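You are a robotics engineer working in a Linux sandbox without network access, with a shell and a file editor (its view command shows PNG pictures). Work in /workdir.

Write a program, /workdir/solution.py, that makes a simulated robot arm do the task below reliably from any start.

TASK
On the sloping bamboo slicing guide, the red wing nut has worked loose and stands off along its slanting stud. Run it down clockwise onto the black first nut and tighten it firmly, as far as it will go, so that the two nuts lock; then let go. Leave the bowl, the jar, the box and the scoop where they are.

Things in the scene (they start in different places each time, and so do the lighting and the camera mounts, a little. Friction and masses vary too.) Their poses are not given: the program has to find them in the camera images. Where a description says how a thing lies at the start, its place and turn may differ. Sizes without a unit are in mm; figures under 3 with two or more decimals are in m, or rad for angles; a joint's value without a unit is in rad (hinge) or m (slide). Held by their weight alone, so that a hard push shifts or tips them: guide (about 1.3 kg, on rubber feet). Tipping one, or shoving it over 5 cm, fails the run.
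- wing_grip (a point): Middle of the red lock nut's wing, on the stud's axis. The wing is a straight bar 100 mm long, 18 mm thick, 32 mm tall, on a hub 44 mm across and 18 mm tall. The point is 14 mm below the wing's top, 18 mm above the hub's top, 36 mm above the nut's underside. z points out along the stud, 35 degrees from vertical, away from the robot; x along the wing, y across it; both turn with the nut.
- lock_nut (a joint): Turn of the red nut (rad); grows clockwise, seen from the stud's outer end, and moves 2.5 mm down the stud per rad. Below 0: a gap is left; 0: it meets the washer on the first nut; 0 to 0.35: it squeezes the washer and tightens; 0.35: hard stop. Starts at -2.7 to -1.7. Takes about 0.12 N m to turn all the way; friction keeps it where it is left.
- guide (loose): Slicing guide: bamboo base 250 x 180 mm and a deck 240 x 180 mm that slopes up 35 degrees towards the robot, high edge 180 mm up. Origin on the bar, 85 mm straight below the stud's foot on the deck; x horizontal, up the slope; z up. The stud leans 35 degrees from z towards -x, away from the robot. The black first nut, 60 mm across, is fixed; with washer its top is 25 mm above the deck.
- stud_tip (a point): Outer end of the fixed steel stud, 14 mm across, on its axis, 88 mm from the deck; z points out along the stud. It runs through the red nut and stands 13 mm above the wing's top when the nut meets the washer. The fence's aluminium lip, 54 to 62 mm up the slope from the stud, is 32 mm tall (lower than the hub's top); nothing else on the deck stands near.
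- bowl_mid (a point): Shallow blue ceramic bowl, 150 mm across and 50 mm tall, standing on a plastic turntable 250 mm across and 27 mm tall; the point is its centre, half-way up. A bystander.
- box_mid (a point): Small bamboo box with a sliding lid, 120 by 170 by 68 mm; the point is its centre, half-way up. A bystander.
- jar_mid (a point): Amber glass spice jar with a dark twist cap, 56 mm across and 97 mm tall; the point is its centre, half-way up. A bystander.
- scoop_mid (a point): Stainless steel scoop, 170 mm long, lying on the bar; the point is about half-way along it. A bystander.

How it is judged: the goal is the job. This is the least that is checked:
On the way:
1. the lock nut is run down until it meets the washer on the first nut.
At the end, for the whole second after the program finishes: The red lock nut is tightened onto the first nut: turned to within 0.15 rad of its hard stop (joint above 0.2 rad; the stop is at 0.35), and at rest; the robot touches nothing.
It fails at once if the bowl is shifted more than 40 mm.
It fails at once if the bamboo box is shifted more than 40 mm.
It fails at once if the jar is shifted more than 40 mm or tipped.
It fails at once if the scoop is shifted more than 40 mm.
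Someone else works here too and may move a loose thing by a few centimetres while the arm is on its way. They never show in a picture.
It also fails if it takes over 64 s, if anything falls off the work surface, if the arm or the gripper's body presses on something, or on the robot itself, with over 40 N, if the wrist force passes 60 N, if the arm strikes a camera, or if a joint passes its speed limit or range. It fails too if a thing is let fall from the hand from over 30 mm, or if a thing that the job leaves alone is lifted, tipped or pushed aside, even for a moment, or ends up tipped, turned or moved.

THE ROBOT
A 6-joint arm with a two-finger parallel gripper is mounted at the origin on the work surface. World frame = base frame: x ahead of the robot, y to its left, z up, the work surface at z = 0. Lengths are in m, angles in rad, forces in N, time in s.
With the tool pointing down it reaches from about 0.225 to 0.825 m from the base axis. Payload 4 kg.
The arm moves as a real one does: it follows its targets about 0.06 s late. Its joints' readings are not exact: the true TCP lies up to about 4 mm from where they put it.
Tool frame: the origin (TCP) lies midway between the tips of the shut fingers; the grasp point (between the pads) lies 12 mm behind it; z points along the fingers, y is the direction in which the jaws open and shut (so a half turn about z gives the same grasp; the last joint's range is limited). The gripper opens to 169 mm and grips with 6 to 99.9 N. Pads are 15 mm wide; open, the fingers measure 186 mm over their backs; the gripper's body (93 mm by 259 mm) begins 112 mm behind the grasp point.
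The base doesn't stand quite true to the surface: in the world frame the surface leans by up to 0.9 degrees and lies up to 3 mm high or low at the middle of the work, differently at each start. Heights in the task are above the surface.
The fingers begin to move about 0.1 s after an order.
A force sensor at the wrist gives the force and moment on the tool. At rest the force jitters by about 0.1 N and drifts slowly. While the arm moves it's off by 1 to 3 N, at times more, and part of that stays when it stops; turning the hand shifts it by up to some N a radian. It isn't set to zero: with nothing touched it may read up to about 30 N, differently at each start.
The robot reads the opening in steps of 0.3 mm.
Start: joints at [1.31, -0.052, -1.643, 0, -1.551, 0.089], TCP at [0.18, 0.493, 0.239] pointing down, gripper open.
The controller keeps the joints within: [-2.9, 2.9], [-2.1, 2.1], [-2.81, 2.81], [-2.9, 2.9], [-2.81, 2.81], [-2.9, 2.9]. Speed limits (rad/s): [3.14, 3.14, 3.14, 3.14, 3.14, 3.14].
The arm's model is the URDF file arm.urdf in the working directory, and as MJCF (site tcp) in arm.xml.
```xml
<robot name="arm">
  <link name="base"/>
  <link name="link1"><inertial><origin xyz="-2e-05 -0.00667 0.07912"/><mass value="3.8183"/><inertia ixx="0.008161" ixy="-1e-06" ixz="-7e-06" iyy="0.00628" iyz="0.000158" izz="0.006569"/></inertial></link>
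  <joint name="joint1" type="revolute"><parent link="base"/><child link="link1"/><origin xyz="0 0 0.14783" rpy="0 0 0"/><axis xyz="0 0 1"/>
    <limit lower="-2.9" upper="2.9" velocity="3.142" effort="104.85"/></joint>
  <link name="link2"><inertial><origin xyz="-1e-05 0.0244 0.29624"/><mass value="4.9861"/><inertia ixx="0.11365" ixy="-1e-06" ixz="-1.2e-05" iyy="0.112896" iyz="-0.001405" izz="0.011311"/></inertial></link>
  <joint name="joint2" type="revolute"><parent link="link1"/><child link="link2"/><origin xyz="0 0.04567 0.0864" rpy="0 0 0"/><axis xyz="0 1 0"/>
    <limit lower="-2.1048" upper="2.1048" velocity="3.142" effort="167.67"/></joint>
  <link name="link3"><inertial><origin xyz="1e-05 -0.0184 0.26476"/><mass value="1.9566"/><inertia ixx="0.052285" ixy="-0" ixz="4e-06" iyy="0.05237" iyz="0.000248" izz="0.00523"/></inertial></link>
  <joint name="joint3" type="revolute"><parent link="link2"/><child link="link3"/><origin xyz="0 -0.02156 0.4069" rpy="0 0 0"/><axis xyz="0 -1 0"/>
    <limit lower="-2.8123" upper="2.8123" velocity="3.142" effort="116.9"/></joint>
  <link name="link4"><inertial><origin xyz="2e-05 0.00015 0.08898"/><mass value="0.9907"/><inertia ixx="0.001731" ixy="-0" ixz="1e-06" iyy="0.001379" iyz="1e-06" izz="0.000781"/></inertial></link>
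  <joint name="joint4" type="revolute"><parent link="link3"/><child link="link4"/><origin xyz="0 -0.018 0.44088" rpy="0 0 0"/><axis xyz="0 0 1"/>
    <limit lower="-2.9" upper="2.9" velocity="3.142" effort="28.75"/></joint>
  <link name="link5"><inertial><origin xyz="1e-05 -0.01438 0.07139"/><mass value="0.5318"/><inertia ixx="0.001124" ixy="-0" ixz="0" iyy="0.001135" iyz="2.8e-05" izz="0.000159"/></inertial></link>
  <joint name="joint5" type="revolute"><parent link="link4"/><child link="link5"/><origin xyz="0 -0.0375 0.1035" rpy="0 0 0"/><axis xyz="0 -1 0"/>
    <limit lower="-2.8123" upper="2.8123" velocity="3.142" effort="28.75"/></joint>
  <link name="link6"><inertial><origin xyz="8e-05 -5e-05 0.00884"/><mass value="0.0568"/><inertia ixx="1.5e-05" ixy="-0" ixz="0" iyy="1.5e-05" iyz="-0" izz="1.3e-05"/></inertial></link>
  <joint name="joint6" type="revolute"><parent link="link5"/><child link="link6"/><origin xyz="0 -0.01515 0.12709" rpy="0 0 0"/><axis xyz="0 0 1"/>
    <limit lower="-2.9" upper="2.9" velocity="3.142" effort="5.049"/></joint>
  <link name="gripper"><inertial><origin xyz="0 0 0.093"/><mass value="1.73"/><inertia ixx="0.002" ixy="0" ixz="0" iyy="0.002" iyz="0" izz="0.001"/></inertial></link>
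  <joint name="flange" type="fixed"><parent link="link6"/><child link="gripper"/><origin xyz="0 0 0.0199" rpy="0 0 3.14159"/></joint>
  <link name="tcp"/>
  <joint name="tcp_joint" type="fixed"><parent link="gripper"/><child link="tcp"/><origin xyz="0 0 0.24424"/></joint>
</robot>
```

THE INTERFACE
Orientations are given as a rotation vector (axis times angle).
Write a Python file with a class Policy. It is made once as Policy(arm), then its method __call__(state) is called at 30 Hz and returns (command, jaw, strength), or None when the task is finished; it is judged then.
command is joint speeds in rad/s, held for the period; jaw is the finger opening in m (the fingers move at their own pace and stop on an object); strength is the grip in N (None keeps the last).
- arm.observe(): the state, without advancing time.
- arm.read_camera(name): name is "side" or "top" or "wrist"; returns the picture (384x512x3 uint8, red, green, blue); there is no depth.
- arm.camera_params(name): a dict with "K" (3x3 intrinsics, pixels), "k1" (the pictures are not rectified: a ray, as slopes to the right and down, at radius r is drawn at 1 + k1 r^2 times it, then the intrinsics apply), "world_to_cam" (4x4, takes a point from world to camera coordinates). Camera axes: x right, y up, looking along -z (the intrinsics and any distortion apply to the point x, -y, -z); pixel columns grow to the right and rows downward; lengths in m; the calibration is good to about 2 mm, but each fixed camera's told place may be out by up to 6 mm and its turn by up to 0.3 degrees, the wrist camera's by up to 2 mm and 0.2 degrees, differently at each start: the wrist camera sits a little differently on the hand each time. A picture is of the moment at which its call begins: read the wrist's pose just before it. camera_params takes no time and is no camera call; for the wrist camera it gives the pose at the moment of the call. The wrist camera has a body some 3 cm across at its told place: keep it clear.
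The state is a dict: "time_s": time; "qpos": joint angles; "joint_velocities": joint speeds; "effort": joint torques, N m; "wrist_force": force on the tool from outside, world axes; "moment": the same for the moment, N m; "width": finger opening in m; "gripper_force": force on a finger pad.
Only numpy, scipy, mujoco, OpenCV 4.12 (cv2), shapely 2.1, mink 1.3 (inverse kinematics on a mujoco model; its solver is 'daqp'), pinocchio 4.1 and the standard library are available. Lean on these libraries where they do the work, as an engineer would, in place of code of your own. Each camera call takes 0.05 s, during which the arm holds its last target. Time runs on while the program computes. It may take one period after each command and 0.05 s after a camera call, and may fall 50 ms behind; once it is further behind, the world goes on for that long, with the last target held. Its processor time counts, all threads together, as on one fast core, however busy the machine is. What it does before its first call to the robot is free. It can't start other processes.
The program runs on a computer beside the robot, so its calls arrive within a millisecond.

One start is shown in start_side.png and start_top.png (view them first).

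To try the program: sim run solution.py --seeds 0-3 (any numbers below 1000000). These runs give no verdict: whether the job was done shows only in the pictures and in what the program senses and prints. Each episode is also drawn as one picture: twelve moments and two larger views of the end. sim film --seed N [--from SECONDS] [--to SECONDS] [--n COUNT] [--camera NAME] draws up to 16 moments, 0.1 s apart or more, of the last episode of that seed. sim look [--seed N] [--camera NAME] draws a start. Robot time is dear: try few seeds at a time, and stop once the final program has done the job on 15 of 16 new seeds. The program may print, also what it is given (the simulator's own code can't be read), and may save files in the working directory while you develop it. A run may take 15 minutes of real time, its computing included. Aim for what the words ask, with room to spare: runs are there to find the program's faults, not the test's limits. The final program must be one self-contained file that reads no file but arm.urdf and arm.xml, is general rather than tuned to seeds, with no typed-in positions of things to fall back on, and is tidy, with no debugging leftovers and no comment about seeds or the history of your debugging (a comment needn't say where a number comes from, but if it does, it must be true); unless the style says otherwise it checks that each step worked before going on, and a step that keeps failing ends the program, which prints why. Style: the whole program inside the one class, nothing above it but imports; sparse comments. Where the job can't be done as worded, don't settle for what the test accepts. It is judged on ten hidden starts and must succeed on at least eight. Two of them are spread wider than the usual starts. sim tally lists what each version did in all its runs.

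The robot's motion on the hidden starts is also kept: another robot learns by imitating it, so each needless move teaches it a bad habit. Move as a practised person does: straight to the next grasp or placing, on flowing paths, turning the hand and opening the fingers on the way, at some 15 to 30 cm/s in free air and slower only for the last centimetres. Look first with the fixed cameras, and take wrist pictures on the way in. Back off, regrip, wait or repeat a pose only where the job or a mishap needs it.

View /workdir/start_side.png

View /workdir/start_top.png

```bash
cd /workdir; ls -la; cat arm.xml; sim --help; nproc; python -V
```

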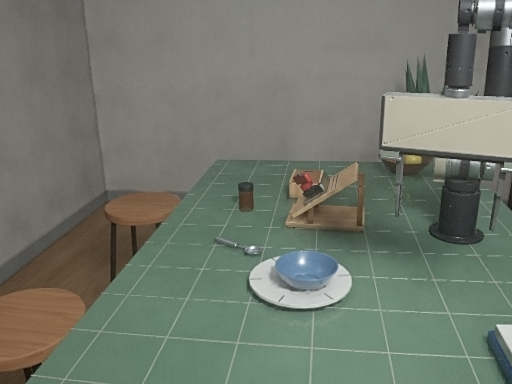

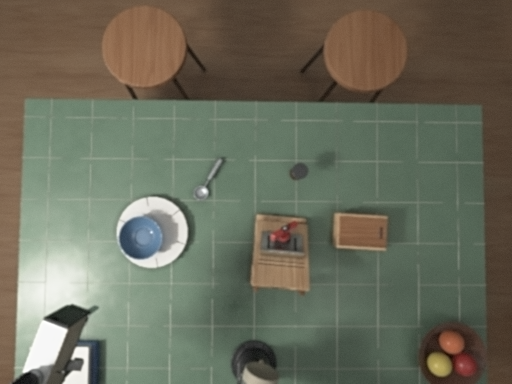

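```text
total 496
drwxr-xr-x  3 agent agent   4096 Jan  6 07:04 .
drwxr-xr-x 23 root  root    4096 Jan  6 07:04 ..
-rw-r--r--  1 agent agent   3042 Jan  1  1970 arm.urdf
-rw-r--r--  1 agent agent   2086 Jan  1  1970 arm.xml
drwxr-xr-x  2 agent agent   4096 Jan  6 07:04 pics
-rw-r--r--  1 agent agent 245841 Jan  1  1970 start_side.png
-rw-r--r--  1 agent agent 233983 Jan  1  1970 start_top.png
<mujoco model="arm">
  <compiler angle="radian" eulerseq="XYZ"/>
  <worldbody>
    <body name="link1" pos="0 0 0.14783" euler="0 0 0">
      <joint name="joint1" axis="0 0 1" range="-2.9 2.9" armature="0.595"/>
      <inertial pos="-2e-05 -0.00667 0.07912" mass="3.8183" fullinertia="0.008161 0.00628 0.006569 -1e-06 -7e-06 0.000158"/>
      <body name="link2" pos="0 0.04567 0.0864" euler="0 0 0">
        <joint name="joint2" axis="0 1 0" range="-2.1048 2.1048" armature="1.03"/>
        <inertial pos="-1e-05 0.0244 0.29624" mass="4.9861" fullinertia="0.11365 0.112896 0.011311 -1e-06 -1.2e-05 -0.001405"/>
        <body name="link3" pos="0 -0.02156 0.4069" euler="0 0 0">
          <joint name="joint3" axis="0 -1 0" range="-2.8123 2.8123" armature="0.488"/>
          <inertial pos="1e-05 -0.0184 0.26476" mass="1.9566" fullinertia="0.052285 0.05237 0.00523 -0 4e-06 0.000248"/>
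          <body name="link4" pos="0 -0.018 0.44088" euler="0 0 0">
            <joint name="joint4" axis="0 0 1" range="-2.9 2.9" armature="0.0502"/>
            <inertial pos="2e-05 0.00015 0.08898" mass="0.9907" fullinertia="0.001731 0.001379 0.000781 -0 1e-06 1e-06"/>
            <body name="link5" pos="0 -0.0375 0.1035" euler="0 0 0">
              <joint name="joint5" axis="0 -1 0" range="-2.8123 2.8123" armature="0.0492"/>
              <inertial pos="1e-05 -0.01438 0.07139" mass="0.5318" fullinertia="0.001124 0.001135 0.000159 -0 0 2.8e-05"/>
              <body name="link6" pos="0 -0.01515 0.12709" euler="0 0 0">
                <joint name="joint6" axis="0 0 1" range="-2.9 2.9" armature="0.00808"/>
                <inertial pos="8e-05 -5e-05 0.00884" mass="0.0568" fullinertia="1.5e-05 1.5e-05 1.3e-05 -0 0 -0"/>
                <body name="gripper" pos="0 0 0.0199" euler="0 0 3.14159">
                  <inertial pos="0 0 0.093" mass="1.73" diaginertia="0.002 0.002 0.001"/>
                  <site name="tcp" pos="0 0 0.24424"/>
                </body>
              </body>
            </body>
          </body>
        </body>
      </body>
    </body>
  </worldbody>
</mujoco>usage: sim [-h] {run,look,film,tally} ...

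positional arguments:
  {run,look,film,tally}

options:
  -h, --help            show this help message and exit
4
Python 3.13.15
```

```bash
cd /workdir; for c in run look film tally; do sim $c --help; done; ls pics; cat arm.urdf | head -5; sim tally
```

```bash
cd /workdir; python -c "
import cv2
a=cv2.imread('start_top.png')[195:305,230:330];b=cv2.imread('start_side.png')[140:250,275:375]
import numpy as np
cv2.imwrite('pics/z.png',cv2.resize(np.hstack([a,b]),None,fx=7,fy=7,interpolation=cv2.INTER_CUBIC))"
```

View /workdir/pics/z.png

```text
usage: sim run [-h] [--seeds SEEDS] [--film] program

positional arguments:
  program

options:
  -h, --help     show this help message and exit
  --seeds SEEDS
  --film
usage: sim look [-h] [--seed SEED] [--camera CAMERA]

options:
  -h, --help       show this help message and exit
  --seed SEED
  --camera CAMERA
usage: sim film [-h] [--seed SEED] [--from START] [--to STOP] [--n N]
                [--camera CAMERA]

options:
  -h, --help       show this help message and exit
  --seed SEED
  --from START
  --to STOP
  --n N
  --camera CAMERA
usage: sim tally [-h] [program]

positional arguments:
  program

options:
  -h, --help  show this help message and exit
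<robot name="arm">
  <link name="base"/>
  <link name="link1"><inertial><origin xyz="-2e-05 -0.00667 0.07912"/><mass value="3.8183"/><inertia ixx="0.008161" ixy="-1e-06" ixz="-7e-06" iyy="0.00628" iyz="0.000158" izz="0.006569"/></inertial></link>
  <joint name="joint1" type="revolute"><parent link="base"/><child link="link1"/><origin xyz="0 0 0.14783" rpy="0 0 0"/><axis xyz="0 0 1"/>
    <limit lower="-2.9" upper="2.9" velocity="3.142" effort="104.85"/></joint>
no runs yet
```

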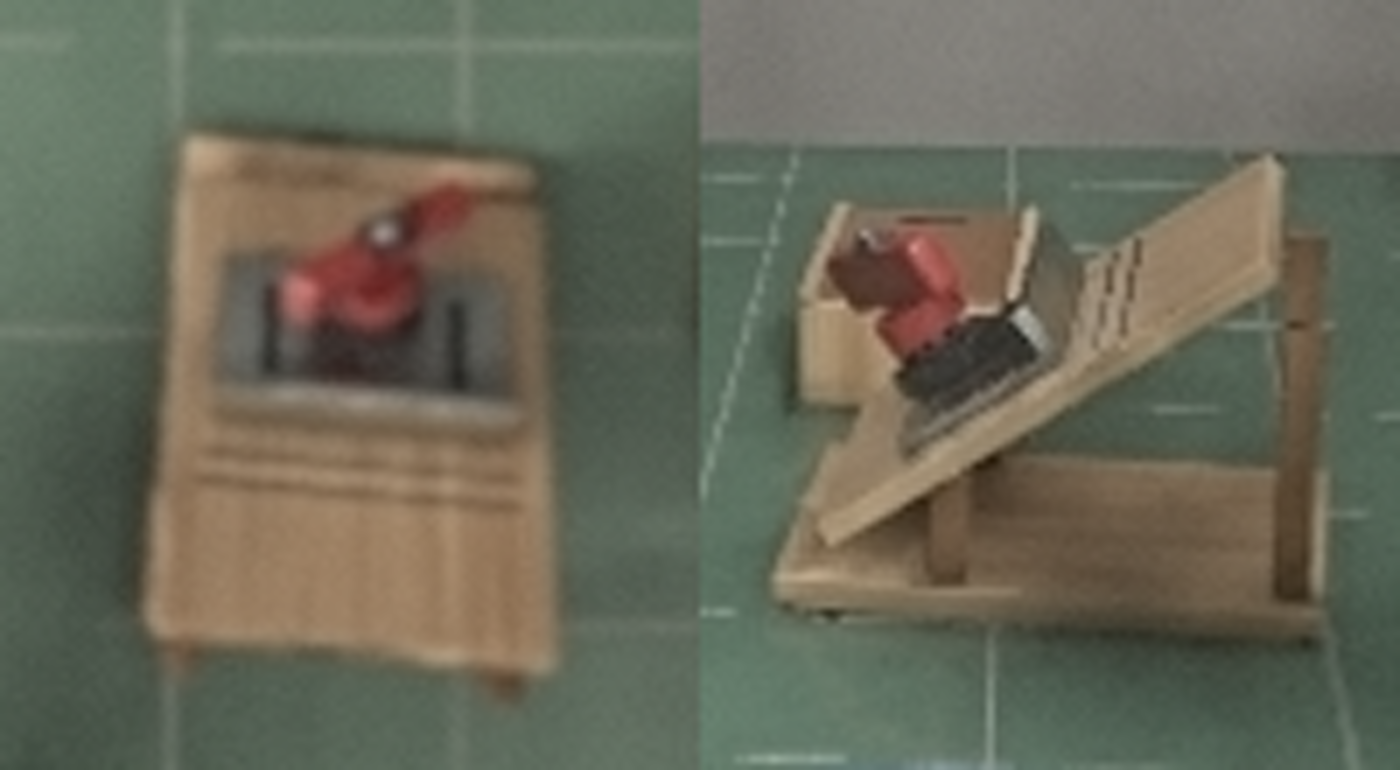

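```bash
cd /workdir; mkdir -p data; cat > probe.py <<'E'
import numpy as np, pickle, time, os
class Policy:
    def __init__(s, arm): s.arm=arm
    def __call__(s, st):
        d={'st':st}
        for c in ('top','side','wrist'):
            d[c+'_p']=s.arm.camera_params(c); d[c]=s.arm.read_camera(c)
        n=len(os.listdir('data'))
        pickle.dump(d,open('data/p%d_%d.pkl'%(n,os.getpid()),'wb'))
        np.set_printoptions(precision=4,suppress=True)
        print(n,st); 
        for c in ('top','side','wrist'): print(c,d[c+'_p'])
        return None
E
time sim run probe.py --seeds 0-1; ls data pics
```

```text
seed 0: ran (1.45 s)
  peaks (forces smoothed over 0.04 s; joint_speed as a share of its limit): {'wrist_N': 0.04, 'joint_speed': 0.0}
  printed:
    0 {'time_s': 0.0, 'qpos': array([ 1.3095, -0.0525, -1.6453,  0.0035, -1.5492,  0.0887]), 'joint_velocities': array([ 0.0011, -0.0008, -0.0021, -0.0011, -0.0025,  0.0001]), 'effort': array([  1.7463, -24.7197,  22.1815,  -1.3504,  -0.0083,   0.0043]), 'wrist_force': array([  6.9267,  13.4321, -22.5064]), 'moment': array([ 0.3261, -0.4133, -0.1457]), 'gripper_force': 0.0, 'width': 0.16910399999999998}
    top {'K': array([[346.0075,   0.    , 252.2567],
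           [  0.    , 346.0075, 189.4951],
           [  0.    ,   0.    ,   1.    ]]), 'k1': -0.007567136940736354, 'world_to_cam': array([[-0.0074, -1.    , -0.0062,  0.0244],
           [ 0.9974, -0.0078,  0.0717, -0.63  ],
           [-0.0717, -0.0057,  0.9974, -1.2178],
           [ 0.    ,  0.    ,  0.    ,  1.    ]])}
    side {'K': array([[458.7608,   0.    , 252.6528],
           [  0.    , 458.7608, 190.3844],
           [  0.    ,   0.    ,   1.    ]]), 'k1': -0.07405676724283998, 'world_to_cam': array([[-0.9885, -0.1498,  0.0179,  0.6193],
           [ 0.0643, -0.3108,  0.9483, -0.1406],
           [-0.1365,  0.9386,  0.3169, -1.3857],
           [ 0.    ,  0.    ,  0.    ,  1.    ]])}
    wrist {'K': array([[298.7203,   0.    , 254.5301],
           [  0.    , 298.7203, 197.6774],
           [  0.    ,   0.    ,   1.    ]]), 'k1': -0.07431608316995358, 'world_to_cam': array([[ 0.9394, -0.3427, -0.0045, -0.0126],
           [ 0.333 ,  0.9156, -0.2253, -0.482 ],
           [ 0.0813,  0.2102,  0.9743, -0.5844],
           [ 0.    ,  0.    ,  0.    ,  1.    ]])}
seed 1: ran (1.45 s)
  peaks (forces smoothed over 0.04 s; joint_speed as a share of its limit): {'wrist_N': 0.02, 'joint_speed': 0.0}
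  printed:
    1 {'time_s': 0.0, 'qpos': array([ 1.3113, -0.0525, -1.6453,  0.0034, -1.5526,  0.0875]), 'joint_velocities': array([-0.0002,  0.0004, -0.0017,  0.0001,  0.0026,  0.0021]), 'effort': array([ -0.2878, -24.3178,  22.1968,  -1.3527,   0.0411,   0.0133]), 'wrist_force': array([  2.0331, -12.7204,  -5.8013]), 'moment': array([-0.1369,  0.0507, -0.1502]), 'gripper_force': 0.0, 'width': 0.16910399999999998}
    top {'K': array([[346.0075,   0.    , 252.2567],
           [  0.    , 346.0075, 189.4951],
           [  0.    ,   0.    ,   1.    ]]), 'k1': -0.007567136940736354, 'world_to_cam': array([[-0.0202, -0.9998, -0.0013,  0.0473],
           [ 0.9974, -0.0202,  0.0694, -0.6259],
           [-0.0694,  0.0001,  0.9976, -1.2388],
           [ 0.    ,  0.    ,  0.    ,  1.    ]])}
    side {'K': array([[458.7608,   0.    , 252.6528],
           [  0.    , 458.7608, 190.3844],
           [  0.    ,   0.    ,   1.    ]]), 'k1': -0.07405676724283998, 'world_to_cam': array([[-0.9911, -0.1331, -0.0087,  0.6217],
           [ 0.034 , -0.3146,  0.9486, -0.1182],
           [-0.129 ,  0.9398,  0.3163, -1.4083],
           [ 0.    ,  0.    ,  0.    ,  1.    ]])}
    wrist {'K': array([[298.7203,   0.    , 254.5301],
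           [  0.    , 298.7203, 197.6774],
           [  0.    ,   0.    ,   1.    ]]), 'k1': -0.07431608316995358, 'world_to_cam': array([[ 0.9405, -0.3399, -0.0041, -0.0135],
           [ 0.33  ,  0.9159, -0.2286, -0.4796],
           [ 0.0814,  0.2136,  0.9735, -0.5856],
           [ 0.    ,  0.    ,  0.    ,  1.    ]])}
2 run
data:
p0_965.pkl
p1_967.pkl

pics:
z.png

real	0m3.350s
user	0m0.029s
sys	0m0.001s
```

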